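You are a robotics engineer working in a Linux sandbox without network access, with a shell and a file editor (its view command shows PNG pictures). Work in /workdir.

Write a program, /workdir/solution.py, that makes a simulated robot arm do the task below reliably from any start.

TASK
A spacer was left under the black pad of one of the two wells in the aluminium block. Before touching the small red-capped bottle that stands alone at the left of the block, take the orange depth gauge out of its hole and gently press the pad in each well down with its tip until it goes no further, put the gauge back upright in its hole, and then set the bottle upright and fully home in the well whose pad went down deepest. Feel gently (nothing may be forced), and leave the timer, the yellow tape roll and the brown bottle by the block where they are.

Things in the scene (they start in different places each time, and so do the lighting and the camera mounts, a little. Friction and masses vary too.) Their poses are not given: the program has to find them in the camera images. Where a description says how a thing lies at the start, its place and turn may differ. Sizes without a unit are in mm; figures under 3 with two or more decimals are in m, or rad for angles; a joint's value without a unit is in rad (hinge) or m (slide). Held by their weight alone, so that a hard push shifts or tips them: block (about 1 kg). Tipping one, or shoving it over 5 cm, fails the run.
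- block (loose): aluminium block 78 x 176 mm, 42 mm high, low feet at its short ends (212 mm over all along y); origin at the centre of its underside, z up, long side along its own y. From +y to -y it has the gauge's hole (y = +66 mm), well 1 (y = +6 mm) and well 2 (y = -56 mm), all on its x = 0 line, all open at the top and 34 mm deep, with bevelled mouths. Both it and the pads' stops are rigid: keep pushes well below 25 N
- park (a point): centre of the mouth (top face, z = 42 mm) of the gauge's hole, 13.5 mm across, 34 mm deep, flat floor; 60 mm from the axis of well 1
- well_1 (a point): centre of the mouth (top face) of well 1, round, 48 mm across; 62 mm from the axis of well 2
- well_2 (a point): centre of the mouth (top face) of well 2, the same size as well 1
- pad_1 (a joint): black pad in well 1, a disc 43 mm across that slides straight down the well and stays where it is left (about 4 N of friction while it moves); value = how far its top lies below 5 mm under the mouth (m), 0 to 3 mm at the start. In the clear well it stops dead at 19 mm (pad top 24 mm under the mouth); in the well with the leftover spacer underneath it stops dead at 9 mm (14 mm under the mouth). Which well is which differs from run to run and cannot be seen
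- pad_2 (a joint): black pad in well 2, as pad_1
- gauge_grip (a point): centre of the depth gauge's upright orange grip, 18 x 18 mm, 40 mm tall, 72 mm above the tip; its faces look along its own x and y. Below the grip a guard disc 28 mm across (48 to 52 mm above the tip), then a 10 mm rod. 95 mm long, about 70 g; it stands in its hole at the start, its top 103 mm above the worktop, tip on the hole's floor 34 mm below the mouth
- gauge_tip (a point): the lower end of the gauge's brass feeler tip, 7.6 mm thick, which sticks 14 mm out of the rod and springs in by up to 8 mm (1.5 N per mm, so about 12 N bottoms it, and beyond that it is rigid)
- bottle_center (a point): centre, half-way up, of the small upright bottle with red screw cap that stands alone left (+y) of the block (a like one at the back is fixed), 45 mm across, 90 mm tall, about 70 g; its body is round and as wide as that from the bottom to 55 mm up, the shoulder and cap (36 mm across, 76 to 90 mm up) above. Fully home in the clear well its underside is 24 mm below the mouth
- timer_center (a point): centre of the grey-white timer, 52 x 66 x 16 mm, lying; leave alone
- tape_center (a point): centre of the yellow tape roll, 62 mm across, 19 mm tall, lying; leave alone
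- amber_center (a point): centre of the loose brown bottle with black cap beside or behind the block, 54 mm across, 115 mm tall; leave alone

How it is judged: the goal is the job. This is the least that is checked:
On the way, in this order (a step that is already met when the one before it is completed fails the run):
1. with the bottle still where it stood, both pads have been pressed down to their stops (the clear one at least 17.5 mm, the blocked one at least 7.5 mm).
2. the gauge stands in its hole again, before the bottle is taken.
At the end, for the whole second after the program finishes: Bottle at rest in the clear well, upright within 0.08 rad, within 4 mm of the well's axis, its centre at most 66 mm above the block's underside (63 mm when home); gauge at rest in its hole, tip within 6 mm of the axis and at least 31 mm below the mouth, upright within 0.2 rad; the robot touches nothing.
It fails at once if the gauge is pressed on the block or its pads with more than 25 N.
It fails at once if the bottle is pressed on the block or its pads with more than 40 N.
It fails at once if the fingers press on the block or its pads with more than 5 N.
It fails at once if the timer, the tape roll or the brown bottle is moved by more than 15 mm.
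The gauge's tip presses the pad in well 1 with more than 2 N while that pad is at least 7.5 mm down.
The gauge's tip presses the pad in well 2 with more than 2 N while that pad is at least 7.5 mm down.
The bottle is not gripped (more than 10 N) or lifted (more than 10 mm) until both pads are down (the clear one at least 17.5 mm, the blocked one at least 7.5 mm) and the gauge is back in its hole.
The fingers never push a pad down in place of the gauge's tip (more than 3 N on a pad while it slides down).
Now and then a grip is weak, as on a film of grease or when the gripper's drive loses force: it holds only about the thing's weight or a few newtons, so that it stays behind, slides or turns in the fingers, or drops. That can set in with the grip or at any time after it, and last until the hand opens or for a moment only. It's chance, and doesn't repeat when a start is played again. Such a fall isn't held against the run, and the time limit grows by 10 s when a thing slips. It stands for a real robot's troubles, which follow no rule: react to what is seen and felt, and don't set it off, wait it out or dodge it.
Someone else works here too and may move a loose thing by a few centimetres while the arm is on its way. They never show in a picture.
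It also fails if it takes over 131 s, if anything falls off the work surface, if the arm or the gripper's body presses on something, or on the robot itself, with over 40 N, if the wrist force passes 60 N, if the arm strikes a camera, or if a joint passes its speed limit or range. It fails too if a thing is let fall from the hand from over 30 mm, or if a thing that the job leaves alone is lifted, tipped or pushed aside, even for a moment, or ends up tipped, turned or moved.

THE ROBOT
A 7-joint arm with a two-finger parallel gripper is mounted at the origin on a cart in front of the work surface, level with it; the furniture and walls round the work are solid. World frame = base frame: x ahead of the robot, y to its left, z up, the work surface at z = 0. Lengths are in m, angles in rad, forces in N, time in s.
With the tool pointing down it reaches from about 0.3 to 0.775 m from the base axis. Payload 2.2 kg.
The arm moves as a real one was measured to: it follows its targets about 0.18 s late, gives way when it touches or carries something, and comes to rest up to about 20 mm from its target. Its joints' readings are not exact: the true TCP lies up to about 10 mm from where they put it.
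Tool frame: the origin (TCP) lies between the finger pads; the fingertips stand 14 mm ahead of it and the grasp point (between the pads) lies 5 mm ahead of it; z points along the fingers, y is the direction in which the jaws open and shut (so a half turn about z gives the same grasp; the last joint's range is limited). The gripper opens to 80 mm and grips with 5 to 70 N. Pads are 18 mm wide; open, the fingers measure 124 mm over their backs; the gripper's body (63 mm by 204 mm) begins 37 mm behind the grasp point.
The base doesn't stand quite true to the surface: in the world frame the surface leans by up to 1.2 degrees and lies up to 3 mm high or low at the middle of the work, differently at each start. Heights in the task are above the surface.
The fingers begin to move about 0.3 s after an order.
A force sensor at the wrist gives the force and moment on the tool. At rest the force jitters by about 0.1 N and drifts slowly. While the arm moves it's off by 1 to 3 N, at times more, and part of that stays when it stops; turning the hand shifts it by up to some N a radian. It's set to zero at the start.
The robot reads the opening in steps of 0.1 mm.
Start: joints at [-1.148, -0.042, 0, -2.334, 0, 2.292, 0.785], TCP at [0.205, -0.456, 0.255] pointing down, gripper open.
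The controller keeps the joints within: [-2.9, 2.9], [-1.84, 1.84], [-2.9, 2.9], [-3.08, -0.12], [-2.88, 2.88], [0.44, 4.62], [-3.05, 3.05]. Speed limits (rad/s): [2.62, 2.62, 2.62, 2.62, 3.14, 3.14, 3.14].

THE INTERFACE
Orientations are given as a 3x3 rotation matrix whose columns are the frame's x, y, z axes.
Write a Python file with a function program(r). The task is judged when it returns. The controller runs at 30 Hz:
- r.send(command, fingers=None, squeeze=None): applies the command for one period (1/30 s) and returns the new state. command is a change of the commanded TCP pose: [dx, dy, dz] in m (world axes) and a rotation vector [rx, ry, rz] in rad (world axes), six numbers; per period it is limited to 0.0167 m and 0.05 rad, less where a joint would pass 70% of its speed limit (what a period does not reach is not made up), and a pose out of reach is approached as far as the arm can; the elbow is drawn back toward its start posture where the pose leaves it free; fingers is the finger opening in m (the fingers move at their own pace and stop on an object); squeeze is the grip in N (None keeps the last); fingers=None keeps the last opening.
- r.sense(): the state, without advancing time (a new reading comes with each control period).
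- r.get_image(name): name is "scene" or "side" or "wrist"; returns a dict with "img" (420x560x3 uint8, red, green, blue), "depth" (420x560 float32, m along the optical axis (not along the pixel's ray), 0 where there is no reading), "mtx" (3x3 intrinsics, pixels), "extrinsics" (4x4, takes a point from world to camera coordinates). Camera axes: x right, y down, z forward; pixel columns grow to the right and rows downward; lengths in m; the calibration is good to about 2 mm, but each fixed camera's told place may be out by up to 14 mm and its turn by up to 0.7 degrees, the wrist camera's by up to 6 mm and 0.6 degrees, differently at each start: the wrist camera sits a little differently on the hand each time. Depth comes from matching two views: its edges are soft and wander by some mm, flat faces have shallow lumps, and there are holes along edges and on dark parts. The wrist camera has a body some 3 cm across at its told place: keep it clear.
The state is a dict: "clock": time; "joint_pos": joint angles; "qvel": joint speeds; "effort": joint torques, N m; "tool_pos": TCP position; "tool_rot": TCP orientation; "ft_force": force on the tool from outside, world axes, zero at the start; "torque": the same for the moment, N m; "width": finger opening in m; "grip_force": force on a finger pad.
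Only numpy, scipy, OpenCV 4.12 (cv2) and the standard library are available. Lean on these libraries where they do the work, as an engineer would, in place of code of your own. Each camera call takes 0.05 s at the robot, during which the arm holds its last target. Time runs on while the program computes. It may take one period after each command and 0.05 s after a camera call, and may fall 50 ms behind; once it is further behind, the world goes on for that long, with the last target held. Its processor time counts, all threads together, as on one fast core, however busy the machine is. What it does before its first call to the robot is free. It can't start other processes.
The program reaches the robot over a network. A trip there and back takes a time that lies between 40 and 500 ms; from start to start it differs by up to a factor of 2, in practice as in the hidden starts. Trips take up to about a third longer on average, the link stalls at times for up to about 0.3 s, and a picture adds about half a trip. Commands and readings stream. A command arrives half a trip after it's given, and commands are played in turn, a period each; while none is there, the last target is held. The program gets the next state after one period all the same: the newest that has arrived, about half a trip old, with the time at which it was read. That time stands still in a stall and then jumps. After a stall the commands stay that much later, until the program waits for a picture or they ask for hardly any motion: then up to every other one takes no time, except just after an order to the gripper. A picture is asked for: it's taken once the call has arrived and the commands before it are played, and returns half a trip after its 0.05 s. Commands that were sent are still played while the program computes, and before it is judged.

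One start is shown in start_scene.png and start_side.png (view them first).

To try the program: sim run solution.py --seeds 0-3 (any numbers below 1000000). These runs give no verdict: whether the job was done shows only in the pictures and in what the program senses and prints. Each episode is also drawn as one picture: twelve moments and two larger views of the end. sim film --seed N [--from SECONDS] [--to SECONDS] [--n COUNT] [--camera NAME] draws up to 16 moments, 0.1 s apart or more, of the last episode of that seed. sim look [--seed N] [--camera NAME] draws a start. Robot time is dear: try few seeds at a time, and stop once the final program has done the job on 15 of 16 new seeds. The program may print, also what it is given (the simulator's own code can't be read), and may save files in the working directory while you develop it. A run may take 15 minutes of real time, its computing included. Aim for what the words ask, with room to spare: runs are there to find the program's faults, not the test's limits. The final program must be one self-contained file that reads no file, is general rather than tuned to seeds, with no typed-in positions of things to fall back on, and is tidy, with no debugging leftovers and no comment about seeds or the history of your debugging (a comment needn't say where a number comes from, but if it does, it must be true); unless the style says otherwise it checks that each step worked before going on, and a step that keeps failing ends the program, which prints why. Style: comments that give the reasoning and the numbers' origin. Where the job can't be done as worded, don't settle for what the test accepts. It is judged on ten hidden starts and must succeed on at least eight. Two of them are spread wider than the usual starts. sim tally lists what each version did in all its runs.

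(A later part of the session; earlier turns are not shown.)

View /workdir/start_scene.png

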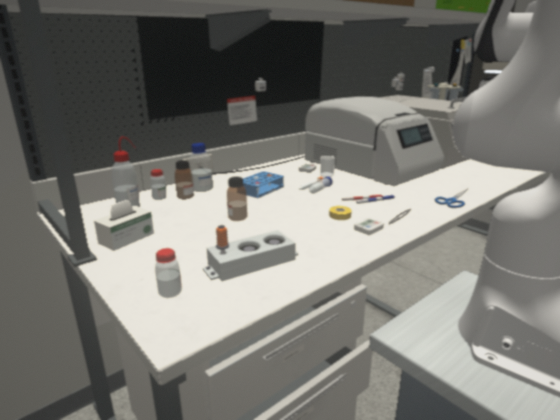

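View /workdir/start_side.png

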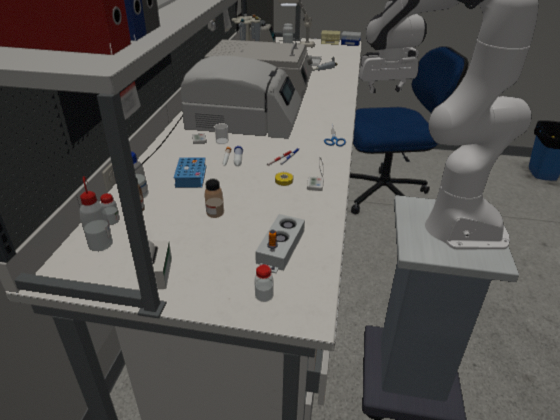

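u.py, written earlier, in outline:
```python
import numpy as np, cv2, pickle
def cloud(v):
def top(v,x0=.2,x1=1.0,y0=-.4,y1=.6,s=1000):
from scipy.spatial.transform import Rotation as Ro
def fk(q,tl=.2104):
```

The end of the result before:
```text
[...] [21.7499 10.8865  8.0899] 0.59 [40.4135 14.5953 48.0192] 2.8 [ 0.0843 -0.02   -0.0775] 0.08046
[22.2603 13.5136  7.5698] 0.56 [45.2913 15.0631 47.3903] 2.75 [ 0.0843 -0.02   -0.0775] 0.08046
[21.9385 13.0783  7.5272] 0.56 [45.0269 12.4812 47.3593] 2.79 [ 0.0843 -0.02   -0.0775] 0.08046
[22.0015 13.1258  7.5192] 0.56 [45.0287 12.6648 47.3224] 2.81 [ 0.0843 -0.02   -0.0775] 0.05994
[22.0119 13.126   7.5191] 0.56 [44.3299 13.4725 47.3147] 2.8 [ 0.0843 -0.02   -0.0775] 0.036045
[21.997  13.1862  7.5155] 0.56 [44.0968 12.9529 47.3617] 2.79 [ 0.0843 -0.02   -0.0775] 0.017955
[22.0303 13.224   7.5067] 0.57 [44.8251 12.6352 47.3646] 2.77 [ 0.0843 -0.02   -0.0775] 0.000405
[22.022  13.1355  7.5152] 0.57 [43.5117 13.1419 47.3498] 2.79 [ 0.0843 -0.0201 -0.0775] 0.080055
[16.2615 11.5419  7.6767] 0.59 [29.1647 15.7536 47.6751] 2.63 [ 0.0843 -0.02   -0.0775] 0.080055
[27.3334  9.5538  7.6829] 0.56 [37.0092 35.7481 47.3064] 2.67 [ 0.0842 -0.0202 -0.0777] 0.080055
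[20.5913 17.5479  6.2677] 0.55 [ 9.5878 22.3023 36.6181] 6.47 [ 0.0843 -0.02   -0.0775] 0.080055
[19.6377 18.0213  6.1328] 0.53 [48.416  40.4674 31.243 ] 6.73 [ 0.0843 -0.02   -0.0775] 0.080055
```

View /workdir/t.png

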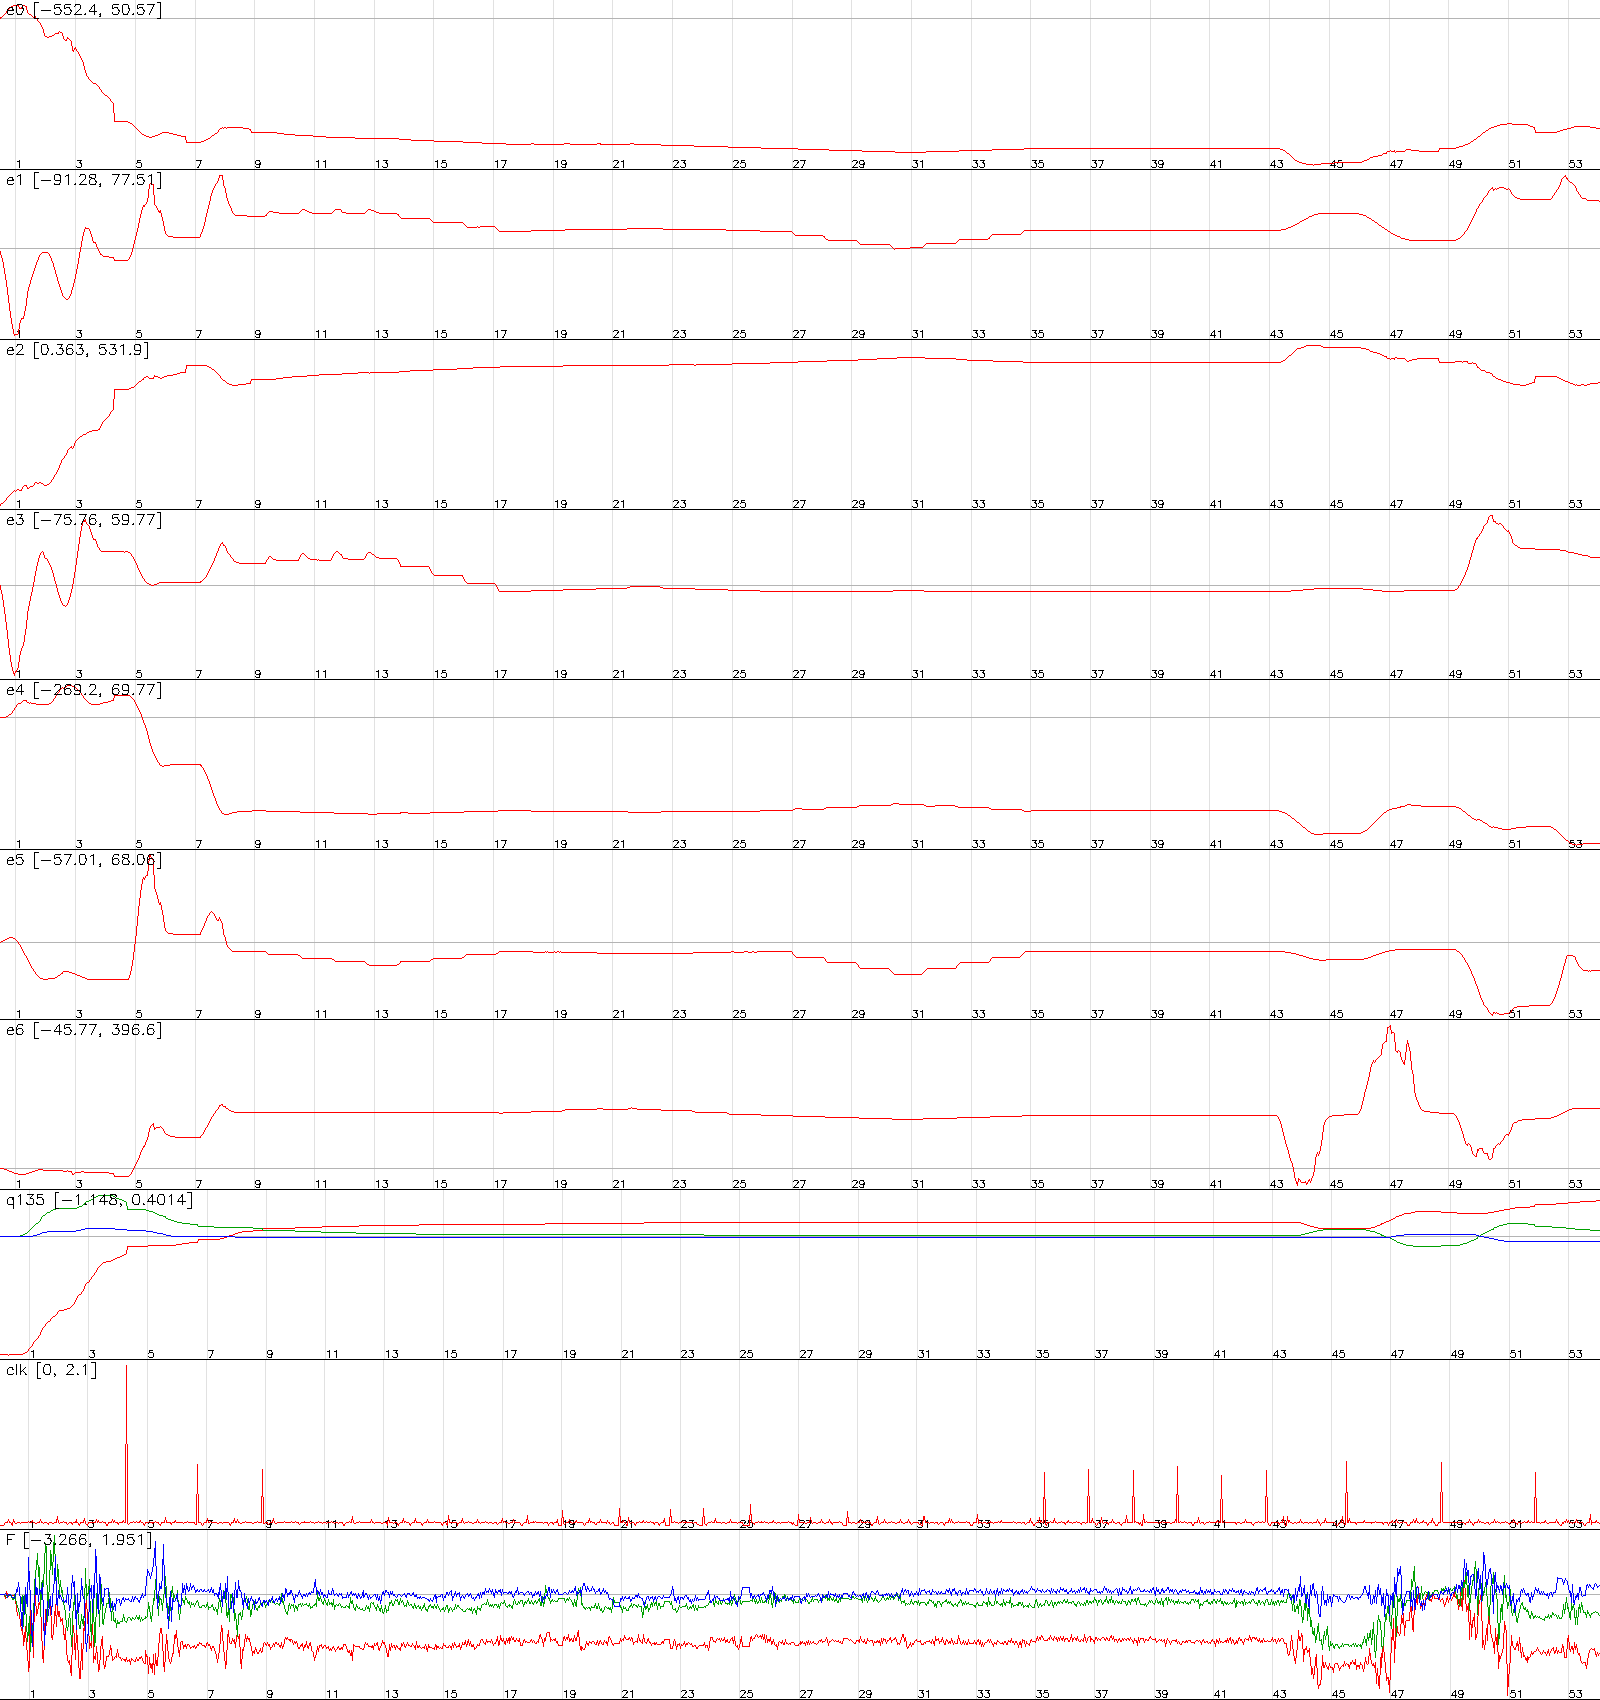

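```bash
cd /workdir; sed -i 's/tl=.2104/tl=.2056/' u.py; cat > a2.py <<'E'
from u import *
L,I=pickle.load(open('d/p1.pkl','rb'))
M=np.array([l[2]['joint_pos'] for l in L]);t=np.arange(len(L))/30
E=np.array([l[2]['effort'] for l in L])
q0=np.array([-1.148, -0.042, 0, -2.334, 0, 2.292, 0.785])
p00,R00,_=fk(q0);dp=p00-np.array([ 0.205 , -0.4556,  0.2535]);dR=L[0][1].T@R00;print(dp)
lag=17;e=[]
for i in range(lag,len(L)):
    p,R,_=L[i-lag];a,B,J=fk(M[i]);e.append(np.linalg.pinv(J)@np.r_[p+dp-a,Ro.from_matrix(R@dR@B.T).as_rotvec()])
e=np.clip(np.array(e)*1e3,-30,30)
plot([('e%d'%j,t[lag:],e[:,j]) for j in range(7)]+[('tau%d'%j,t[280:1280],E[280:1280,j]) for j in (0,1,3,5)]+[('q',t,M[:,[0,2]].clip(-.2,.4))],H=140)
for i in range(299,1060,33):print(i,e[i-lag].round(1),(M[i]-M[i-33]).round(4)*1e3)
E
python3 a2.py
```

View /workdir/t.png

```text
[ 0.0002 -0.0004  0.0015]
299 [  5.2   8.3  -5.8  17.2 -12.6   1.5  22.5] [ 20.9   1.6 -20.9   4.4   0.    0.    0. ]
332 [ 4.1  7.8 -4.5 17.6 -8.4 -0.9 19. ] [ 12.1   4.9 -12.4   6.5   0.   -0.   -0. ]
365 [ 3.2  7.6 -3.7 18.2 -5.5 -3.3 16.4] [ 8.3  4.6 -8.6  6.4  0.  -0.  -0. ]
398 [ 2.5  7.3 -3.  18.7 -3.3 -5.8 14.4] [ 5.7  4.8 -6.1  6.5 -0.  -0.  -0. ]
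431 [ 2.1  2.7 -2.7 11.7 -1.9 -3.4 13.9] [ 4.   0.  -3.3  0.   0.   0.   0. ]
464 [ 2.  -1.7 -2.4  4.8 -0.9 -0.9 13.7] [ 2.8 -0.  -2.3 -0.   0.   0.   0. ]
497 [ 1.9 -6.2 -2.2 -2.2 -0.3  1.5 13.8] [ 2.1  0.  -1.6  0.   0.   0.  -0. ]
530 [  1.8 -10.8  -2.1  -9.1   0.2   4.   14. ] [ 1.4  0.  -0.9 -0.  -0.  -0.   0. ]
563 [  2.4 -10.1  -2.4  -8.2   0.5   3.6  17.6] [ 4.1 -0.  -0.5  0.  -0.   0.1  0. ]
596 [ 3.  -9.5 -2.7 -7.2  0.7  3.3 21.2] [ 3.6 -0.  -0.1 -0.  -0.  -0.   0.2]
629 [ 3.1 -8.8 -2.7 -6.2  0.7  2.9 21.4] [ 3.9  0.  -0.1  0.   0.   0.   3.6]
662 [ 3.1 -8.2 -2.8 -5.1  0.7  2.5 21.4] [ 3.9 -0.  -0.  -0.  -0.  -0.   3.9]
695 [ 1.9 -8.8 -2.3 -6.1  1.7  2.9 16.8] [-0. -0. -3. -0.  0. -0.  0.]
728 [ 0.5 -9.5 -2.  -7.2  2.6  3.3 12.3] [ 0.  -0.  -2.7  0.   0.  -0.  -0. ]
761 [ -0.9 -10.2  -1.7  -8.2   3.6   3.6   7.8] [ 0.   0.  -2.7  0.   0.   0.   0. ]
794 [ -2.3 -10.8  -1.5  -9.2   4.5   4.    3.4] [-0.  -0.  -2.5 -0.  -0.  -0.  -0. ]
827 [ -2.3 -15.3  -1.4  -8.9   4.6  -0.7   3.3] [-0. -0. -0. -0.  0.  0.  0.]
860 [ -2.4 -19.9  -1.4  -8.7   4.7  -5.5   3.2] [ 0.  0.  0. -0. -0.  0. -0.]
893 [ -2.4 -24.4  -1.4  -8.6   4.8 -10.2   3.1] [-0. -0. -0.  0. -0.  0.  0.]
926 [ -2.4 -28.   -1.3  -8.3   4.9 -14.9   3. ] [ 0.  -0.9  0.  -0.   0.  -0.  -0. ]
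959 [ -2.4 -23.5  -1.4  -8.5   4.8 -10.2   3.1] [ 0.  0. -0.  0. -0.  0. -0.]
992 [ -2.4 -18.9  -1.4  -8.7   4.7  -5.5   3.2] [-0. -0.  0. -0. -0. -0.  0.]
1025 [ -2.3 -14.4  -1.5  -9.    4.6  -0.7   3.3] [ 0. -0. -0.  0.  0.  0.  0.]
1058 [-2.3 -9.8 -1.5 -8.9  4.5  4.   3.4] [-0.  -0.  -0.  -0.3  0.   0.  -0. ]
```

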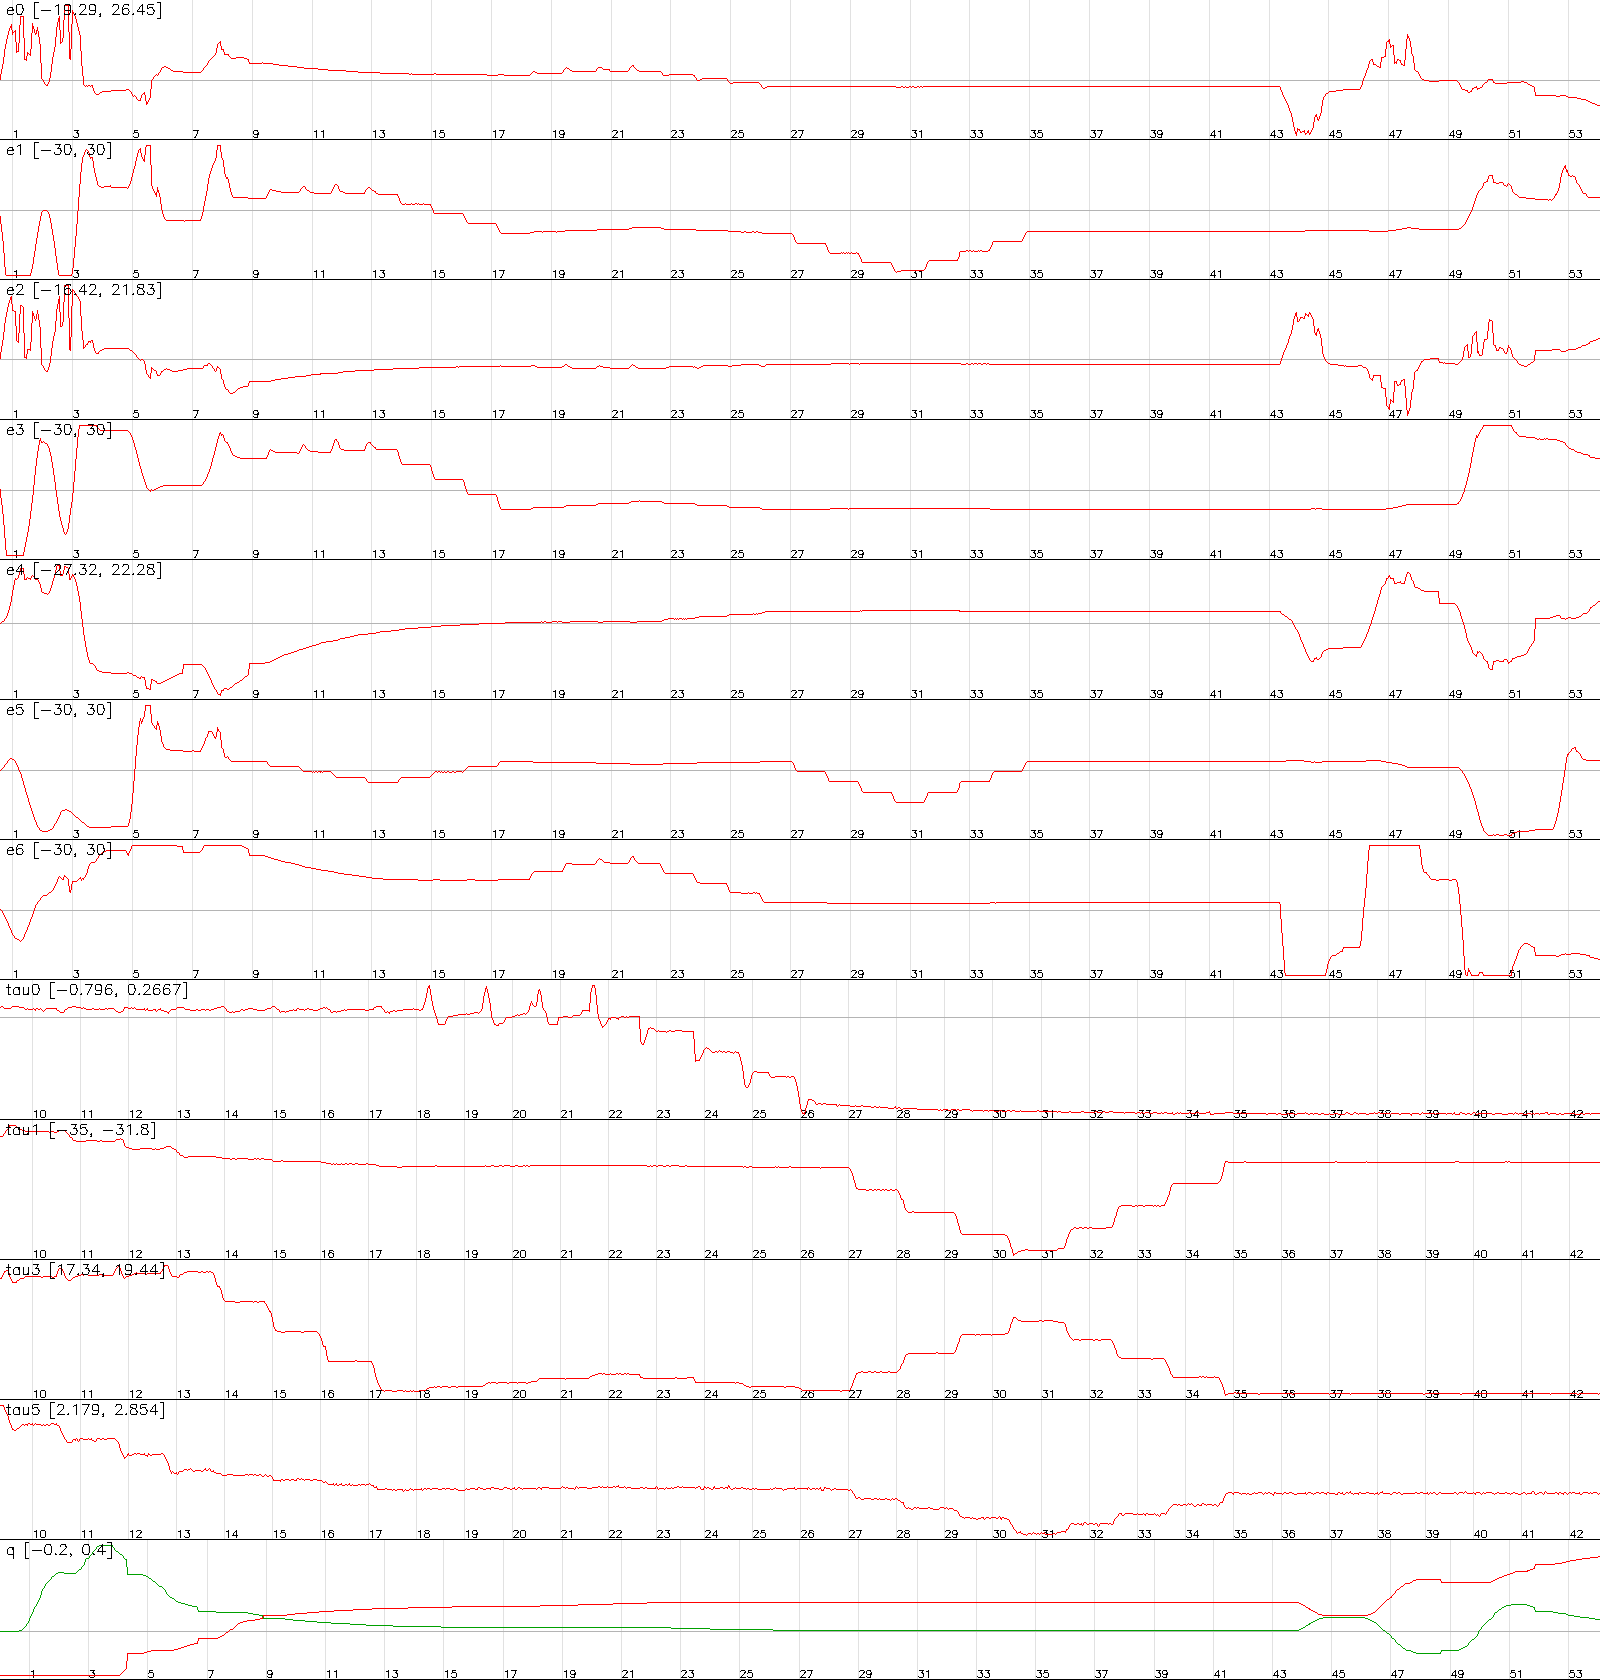

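```bash
cd /workdir; cat > a3.py <<'E'
from u import *
from scipy.optimize import least_squares
L,I=pickle.load(open('d/p1.pkl','rb'))
M=np.array([l[2]['joint_pos'] for l in L]);V=np.array([l[2]['qvel'] for l in L]);E=np.array([l[2]['effort'] for l in L]);t=np.array([l[2]['clock'] for l in L])
def greg(q):
    T=np.eye(4);Ts=[]
    for (a,d,al),th in zip(DH,q):
        ca,sa,c,s=np.cos(al),np.sin(al),np.cos(th),np.sin(th)
        T=T@np.array([[c,-s,0,a],[s*ca,c*ca,-sa,-d*sa],[s*sa,c*sa,ca,d*ca],[0,0,0,1]]);Ts.append(T)
    Y=np.zeros((7,28))
    for j in range(7):
        a=np.cross([0,0,9.81],Ts[j][:3,2])
        for k in range(j,7): Y[j,4*k]=a@(Ts[k][:3,3]-Ts[j][:3,3]);Y[j,4*k+1:4*k+4]=a@Ts[k][:3,:3]
    return Y
A=[];b=[]
for i in range(3,len(L)-3):
    acc=abs(V[i+2]-V[i-2]).max()/max(t[i+2]-t[i-2],.01)
    if acc>.35: continue
    Y=greg(M[i])
    for j in range(7):
        if abs(V[i,j])>.005:
            e=np.eye(7)[j];A.append(np.r_[e*np.sign(V[i,j]),e*V[i,j],e*(j in(0,2,6)),Y[j]]);b.append(E[i,j])
A=np.array(A);b=np.array(b);x=np.linalg.lstsq(A,b,rcond=1e-3)[0];print(x[:21].reshape(3,7),(A@x-b).std(),(A[:,:7]>0).sum(0),(A[:,:7]<0).sum(0))
# stiffness from rest states
idx=list(range(530,1060,33));A=[];b=[]
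for i in idx:
    p,R,_=L[i];a,B,J=fk(M[i]);ex=np.r_[p-a,Ro.from_matrix(R@B.T).as_rotvec()];e=np.linalg.pinv(J)@ex
    for j in (1,3,5):
        A.append(np.r_[J[:3,j]@ex[:3],J[3:,j]@ex[3:],(np.eye(7)[j]*e[j])[[1,3,5]],np.eye(7)[j][[1,3,5]]]);b.append(E[i,j])
x=np.linalg.lstsq(np.array(A),np.array(b),rcond=None)[0];print(x)
Kq=np.diag([40,30,50,25,35,25,10.]);Kx=np.diag([400,400,400,15,15,15.])
for i in (128,200,266,398,530,662,794,926,1058,1364,1460,1556,1622):
    p,R,_=L[i];a,B,J=fk(M[i]);ex=np.r_[p-a,Ro.from_matrix(R@B.T).as_rotvec()];K=Kq+J.T@Kx@J
    print(i,(K@np.linalg.pinv(J)@ex).round(2),np.sign((M[i]-M[i-33]).round(3)))
print(J@np.linalg.inv(K)@J.T*1e3)
W=[v for v in I if v['n']=='wrist']
g=lambda im:(255*(im[...,::-1]/255.)**.6).astype(np.uint8)
cv2.imwrite('t.png',np.vstack([cv2.resize(g(W[2]['img'][60:420,130:560]),None,fx=3.5,fy=3.5,interpolation=cv2.INTER_CUBIC),cv2.resize(g(W[7]['img'][330:420,130:560]),None,fx=3.5,fy=3.5,interpolation=cv2.INTER_CUBIC)]))
E
python3 a3.py
```

View /workdir/t.png

```text
[[ 0.5999  1.1964  0.7993 -0.0839  0.7756  0.4243  0.5108]
 [ 1.0272  0.825   0.2216  1.2881  0.0506  0.5888  0.0683]
 [-0.5441 -0.     -0.5549  0.      0.      0.     -0.008 ]] 0.12275319594013054 [299 119  45 100  17  46  95] [ 13   5 266   0  56  19  49]
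[406.5483  -9.0322  29.5696   8.8584  24.524  -32.5428  17.6694   2.4262]
128 [-0.54 -0.08 -0.21  1.68 -0.69 -0.36  0.49] [ 1.  1. -1.  1. -1.  0.  1.]
200 [-0.27 -0.92 -0.56  1.24 -0.6   0.78  0.49] [ 1.  1. -1.  0. -1.  1.  1.]
266 [-0.08 -0.66 -0.75  2.04 -0.59  0.85  0.44] [ 1.  1. -1.  1. -1.  1.  1.]
398 [-0.1  -0.42 -0.3   1.92  0.08  0.46  0.3 ] [ 1.  1. -1.  1.  0.  0.  0.]
530 [-0.11 -0.36 -0.22 -0.3   0.26  0.05  0.33] [ 1.  0. -1.  0.  0.  0.  0.]
662 [-0.1  -0.36 -0.29  0.02  0.37  0.11  0.51] [1. 0. 0. 0. 0. 0. 1.]
794 [-0.56 -0.35 -0.48 -0.3   0.36  0.05  0.17] [ 0.  0. -1.  0.  0.  0.  0.]
926 [-0.56 -2.4  -0.47  0.78  0.37 -0.19  0.17] [ 0. -1.  0.  0.  0.  0.  0.]
1058 [-0.55 -0.23 -0.47 -0.38  0.36  0.02  0.17] [0. 0. 0. 0. 0. 0. 0.]
1364 [-0.35 -0.17 -0.43 -0.43 -0.79 -0.02 -0.51] [-1.  0.  1.  0. -1.  0. -1.]
1460 [-0.25 -0.27 -0.02 -0.29  0.99  0.03  0.45] [ 1.  1. -1.  0.  1.  0.  1.]
1556 [-0.28 -0.45 -0.21  1.68 -0.51 -0.44 -0.47] [ 1.  1.  1.  1. -1. -1. -1.]
1622 [-0.3  -0.72  0.47  2.06  0.24  0.86 -0.43] [ 1.  1. -1.  1.  0.  1. -1.]
[[ 1.597  -0.2039  0.3878  0.7927 -2.4455 -0.4792]
 [-0.2039  1.9827  0.1614  1.1638 -0.7168  1.1269]
 [ 0.3878  0.1614  1.7568  0.5698 -1.8099  0.014 ]
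 [ 0.7927  1.1638  0.5698  9.7822 -3.5226 -3.4384]
 [-2.4455 -0.7168 -1.8099 -3.5226 15.7502 -1.3206]
 [-0.4792  1.1269  0.014  -3.4384 -1.3206 43.7206]]
```

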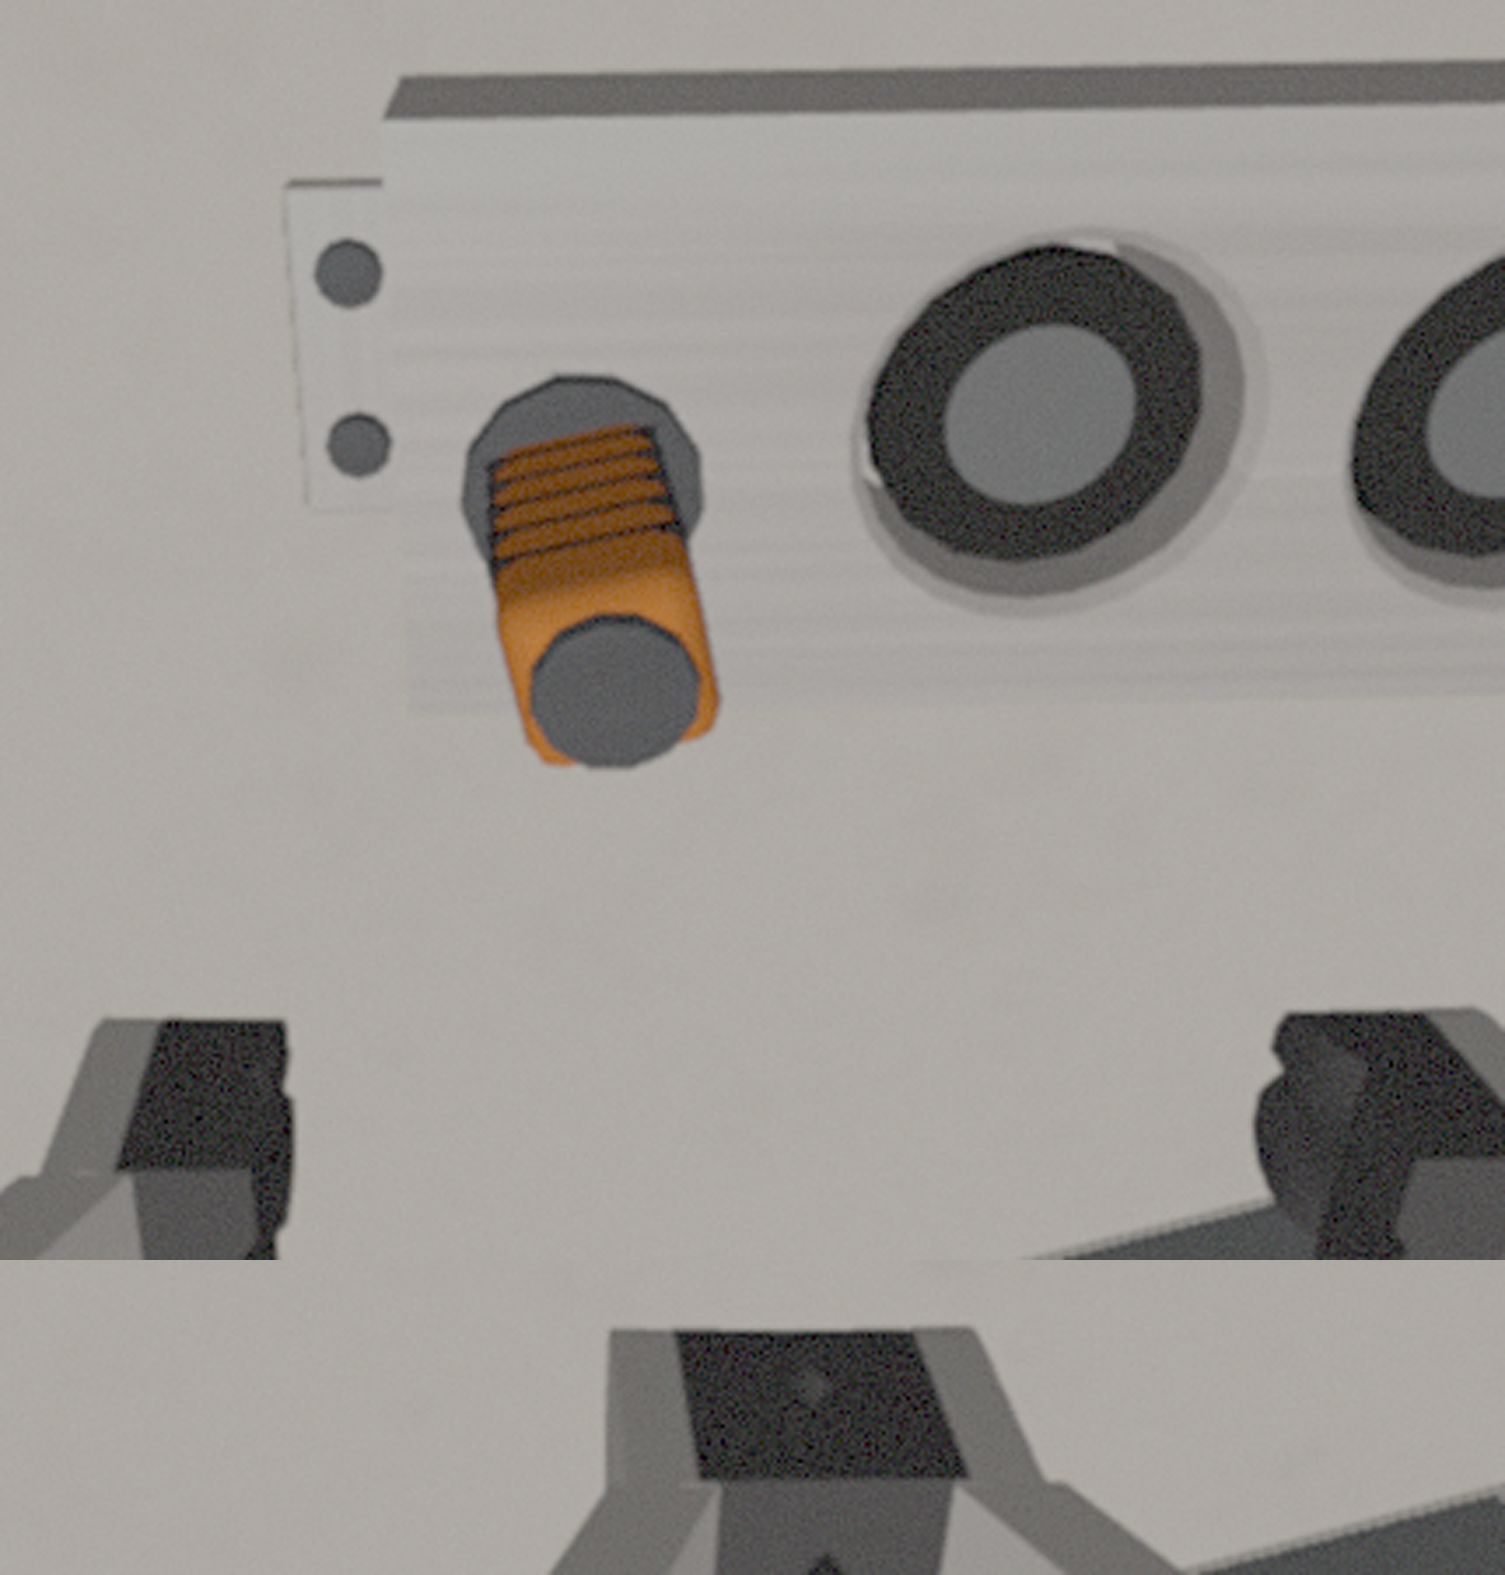

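```bash
cd /workdir; cat > a4.py <<'E'
from u import *
from scipy.optimize import least_squares
L,I=pickle.load(open('d/p1.pkl','rb'))
W=[v for v in I if v['n']=='wrist']
def tool(s):
    T=np.eye(4);T[:3,:3]=s['tool_rot'];T[:3,3]=s['tool_pos'];return T
M=np.linalg.inv(tool(W[3]['s']))@np.linalg.inv(W[3]['extrinsics']);K=W[0]['mtx'];Ki=np.linalg.inv(K)
def corners(v):
    g=cv2.GaussianBlur(v['img'].max(2).astype(np.float32),(0,0),1);d=v['depth']
    near=((d>0)&(d<.135));near[:300]=0
    near=cv2.dilate(near.astype(np.uint8),np.ones((13,13)))>0
    dark=np.percentile(g[near],15)
    m=cv2.morphologyEx((near&(g<1.6*dark+6)).astype(np.uint8),cv2.MORPH_OPEN,np.ones((5,5)))
    n,lab,st,c=cv2.connectedComponentsWithStats(m);k=sorted(1+np.argsort(-st[1:,4])[:2],key=lambda i:c[i,0]);out=[]
    for i,f in zip(k,(np.max,np.min)):
        y,x=np.nonzero(lab==i);u=f(x[(y<y.min()+13)]);sel=(abs(x-u)>8)&(abs(x-u)<28)
        out+= [u,np.mean([y[x==a].min() for a in np.unique(x[sel])])]
    return np.array(out),dark
for v in W: print(v['s']['width'],corners(v))
obs=[]
for i,uv in ((0,(396,111)),(1,(331,166)),(2,(427,178)),(8,(429,193)),(9,(422,273)),(10,None)):
    v=W[i];P=cloud(v);E=v['extrinsics']
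    if uv is None: c=K@(E[:3,:3]@pw+E[:3,3]);uv=tuple((c[:2]/c[2]).astype(int));print(uv)
    g=cv2.GaussianBlur(v['img'].max(2),(0,0),1);n,lab=cv2.connectedComponents((g>42).astype(np.uint8));m=lab==lab[uv[1],uv[0]]
    z=np.median(P[m&(v['depth']>0)][:,2]);C=np.linalg.inv(E)
    ct=cv2.findContours(m.astype(np.uint8),0,1)[0][0][:,0];r=np.c_[ct,np.ones(len(ct))]@Ki.T@C[:3,:3].T;X=C[:3,3]+r*((z-C[2,3])/r[:,2:])
    e=cv2.fitEllipse((X[:,:2]*1e3).astype(np.float32));pw=np.r_[np.array(e[0])/1e3,z];print(i,pw,e[1],m.sum())
    X=P[(abs(P[...,2]-.007)<.008)&(v['depth']>0)&(P[...,0]>.32)][::50]
    for it in range(3):
        A=np.c_[X[:,:2],np.ones(len(X))];c=np.linalg.lstsq(A,X[:,2],rcond=None)[0];X=X[abs(X[:,2]-A@c)<.0015]
    nn=np.r_[-c[:2],1]
    obs.append((C@np.linalg.inv(M),E[:3,:3]@pw+E[:3,3],E[:3,:3]@nn))
def mount(x):
    N=M.copy();N[:3,:3]=Ro.from_rotvec([x[2],x[3],0]).as_matrix()@M[:3,:3];N[:2,3]+=x[:2];return N
def f(x):
    N=mount(x);a=np.array([np.r_[(T@N@np.r_[p,1])[:3],((T@N)[:3,:3]@n)*.2] for T,p,n in obs[2:]]);return ((a-a.mean(0))*1e3).ravel()
x=least_squares(f,np.zeros(4)).x;print(x*1e3,f(x).reshape(-1,6));N=mount(x)
print([(T@N@np.r_[p,1])[:3] for T,p,n in obs])
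def h(y):
    o=[]
    for i in (3,4,5,6,8):
        w=W[i]['s']['width'];c=corners(W[i])[0]
        for k,s in enumerate((-1,1)):
            p=np.linalg.inv(N)@[y[0]+s*y[4]*w/2,y[3]+s*(w/2+y[1]),y[2],1];p=K@p[:3];o+=list(p[:2]/p[2]-c[2*k:2*k+2])
    return o
y=least_squares(h,[.009,0,.014,0,0]).x;print(y*1e3,np.round(h(y),1))
v=W[7];P=cloud(v);T=N@v['extrinsics'];P=P@T[:3,:3].T+T[:3,3]
for r in range(352,400,6):print(r,np.median(P[r,335:390][v['depth'][r,335:390]>0],0))
v=W[12];P=cloud(v);k=(P[...,2]>.012)&(v['depth']>0)&(np.hypot(P[...,0]-.52,P[...,1]-.22)<.04)&(P[...,2]<.102);X=P[k];c=X[X[:,2]>np.percentile(X[:,2],90)-.002].mean(0);print(c)
for z in np.arange(.015,.1,.004):
    a=X[abs(X[:,2]-z)<.002];print(round((z-c[2]+.09)*1e3),np.round(np.percentile(np.hypot(*(a-c)[:,:2].T),[20,50,80])*1e3,1))
P=cloud(W[2]);print(P[257,305])
E
python3 a4.py
```

```text
0.08046 (array([211., 352., 495., 350.]), np.float32(18.63622))
0.08046 (array([210.    , 352.1579, 492.    , 350.    ]), np.float32(18.704489))
0.08046 (array([210.    , 352.1579, 495.    , 350.    ]), np.float32(18.503967))
0.08046 (array([210.    , 352.1579, 495.    , 350.    ]), np.float32(18.35943))
0.05994 (array([246.    , 352.    , 459.    , 350.2632]), np.float32(18.85703))
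0.036045 (array([290.    , 351.6316, 417.    , 350.6842]), np.float32(19.001999))
0.017955 (array([324., 351., 386., 351.]), np.float32(18.941599))
0.000405 (array([395.  , 352.75, 361.  , 417.  ]), np.float32(18.681608))
0.080055 (array([211., 352., 494., 350.]), np.float32(18.289614))
0.080055 (array([211.    , 352.    , 494.    , 349.9091]), np.float32(18.65828))
0.080055 (array([211., 352., 494., 350.]), np.float32(18.969807))
0.080055 (array([211.    , 352.0526, 494.    , 350.    ]), np.float32(16.138817))
0.080055 (array([211., 352., 494., 350.]), np.float32(17.940159))
0 [0.516  0.0155 0.0454] (23.491762161254883, 23.690353393554688) 888
1 [0.5127 0.0158 0.0443] (23.531187057495117, 23.809757232666016) 1507
2 [0.5135 0.0167 0.0439] (23.448135375976562, 23.780990600585938) 2156
8 [0.5135 0.0165 0.0437] (23.406797409057617, 23.78069305419922) 2022
9 [0.4699 0.0799 0.0097] (295.9474792480469, 387.3853759765625) 222187
(np.int64(363), np.int64(252))
10 [0.5145 0.1081 0.0119] (287.4734191894531, 386.0415344238281) 212783
[14.7835  3.7056 -6.9118 -4.6988] [[ 12.3646 -39.8501  16.4761   0.1054  -0.1655   0.0055]
 [ 12.3594 -40.1412  16.5908   0.1502  -0.1048   0.0049]
 [-28.3899  34.084  -17.7251   0.3914   0.9262  -0.0171]
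 [  3.666   45.9074 -15.3418  -0.647   -0.6558   0.0066]]
[array([0.5294, 0.0099, 0.0463]), array([0.5242, 0.0066, 0.0445]), array([0.5253, 0.0077, 0.0444]), array([0.5252, 0.0074, 0.0446]), array([0.4845, 0.0817, 0.0102]), array([0.5166, 0.0935, 0.0126])]
[18.3062 -0.2165 11.3745  6.2221  3.16  ] [ 0.5 -0.1  0.6  0.1  1.2 -0.2  0.2  0.1 -0.1 -0.1 -0.3 -0.  -1.9  0.3 -1.5 -0.1  0.3  0.   0.9  0.1]
352 [0.0208 0.0074 0.0083]
358 [0.0209 0.0066 0.0059]
364 [0.021  0.0071 0.0038]
370 [0.0209 0.0071 0.0017]
376 [ 0.021   0.0049 -0.0004]
382 [ 0.0211  0.005  -0.0024]
388 [ 0.0211  0.0057 -0.0043]
394 [ 0.0207  0.0049 -0.0057]
[0.5325 0.2249 0.1002]
5 [21.2 23.  25.9]
9 [21.6 23.  24.6]
13 [21.2 22.4 23.6]
17 [21.3 22.2 23.2]
21 [21.3 22.  23.2]
25 [21.2 22.  23. ]
29 [21.1 21.9 22.8]
33 [21.1 21.8 22.7]
37 [21.  21.7 22.4]
41 [21.  21.5 22.2]
45 [20.9 21.3 22.1]
49 [20.8 21.2 22. ]
53 [20.7 21.1 21.7]
57 [20.3 20.8 21.5]
61 [19.6 20.1 20.8]
65 [18.6 19.2 19.9]
69 [16.4 17.4 18.3]
73 [15.1 15.6 16.6]
77 [15.4 15.8 16.4]
81 [15.5 15.9 16.4]
85 [15.3 15.8 16.3]
89 [ 7.5 11.9 14.4]
[0.5302 0.0728 0.1107]
```

```bash
cd /workdir; python3 - <<'E'
s=open('a4.py').read()
a=s.index("    if uv is None");b=s.index("    X=P[(abs")
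s=s[:a]+'''    im=cv2.GaussianBlur(v['img'].astype(np.float32),(0,0),.8);z=cv2.medianBlur(P[...,2].astype(np.float32),5)
    m=(z>.104)&(z<.118)&(np.hypot(P[...,0]-.532,P[...,1]-.073)<.015)&(im[...,0]<1.3*im[...,2])&(im[...,0]<85)
    m=cv2.morphologyEx(cv2.morphologyEx(m.astype(np.uint8),3,np.ones((3,3))),2,cv2.getStructuringElement(2,(11,11)))>0
    z=np.median(z[m]);C=np.linalg.inv(E)
    ct=cv2.findContours(m.astype(np.uint8),0,1)[0][0][:,0];r=np.c_[ct,np.ones(len(ct))]@Ki.T@C[:3,:3].T;X=C[:3,3]+r*((z-C[2,3])/r[:,2:])
    e=cv2.fitEllipse((X[:,:2]*1e3).astype(np.float32));pw=np.r_[np.array(e[0])/1e3,z];print(i,pw,e[1],m.sum())
'''+s[b:s.index("v=W[12]")]
open('a4.py','w').write(s.replace("for v in W: print(v['s']['width'],corners(v))\n",""))
E
python3 a4.py
```

```text
0 [0.5329 0.072  0.1129] (12.485468864440918, 12.497969627380371) 437
1 [0.5296 0.0717 0.1119] (13.001587867736816, 13.706663131713867) 883
2 [0.5305 0.0727 0.1117] (13.372779846191406, 13.923466682434082) 1532
8 [0.5306 0.0726 0.1116] (13.375946998596191, 13.9595308303833) 1424
9 [0.5321 0.0716 0.1114] (13.449024200439453, 14.265501022338867) 1454
10 [0.5302 0.0743 0.1117] (13.462754249572754, 14.426275253295898) 1331
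[ 1.2803 -2.7508 -8.8676  1.6912] [[-0.0828  0.1255  0.0888 -0.0474 -0.0478  0.0026]
 [ 0.0767 -0.0453 -0.0256 -0.0012  0.0148  0.0021]
 [ 0.02   -0.037  -0.0415  0.0161  0.031  -0.0293]
 [-0.0138 -0.0432 -0.0216  0.0325  0.0021  0.0245]]
[array([0.5346, 0.0727, 0.1132]), array([0.5315, 0.0727, 0.1116]), array([0.5324, 0.074 , 0.1117]), array([0.5326, 0.0738, 0.1116]), array([0.5325, 0.0738, 0.1116]), array([0.5325, 0.0738, 0.1116])]
[ 5.4136 -0.2167 11.7995 -0.0497  1.4852] [ 0.5 -0.1  0.6  0.1  1.2 -0.2  0.2  0.1 -0.1 -0.1 -0.2 -0.  -1.8  0.3 -1.4 -0.1  0.2  0.   0.9  0.1]
352 [0.0078 0.0011 0.0088]
358 [0.0079 0.0003 0.0064]
364 [0.008  0.0008 0.0042]
370 [0.0079 0.0008 0.0021]
376 [ 0.008  -0.0014  0.0001]
382 [ 0.0081 -0.0013 -0.0019]
388 [ 0.0081 -0.0006 -0.0038]
394 [ 0.0077 -0.0014 -0.0052]
```

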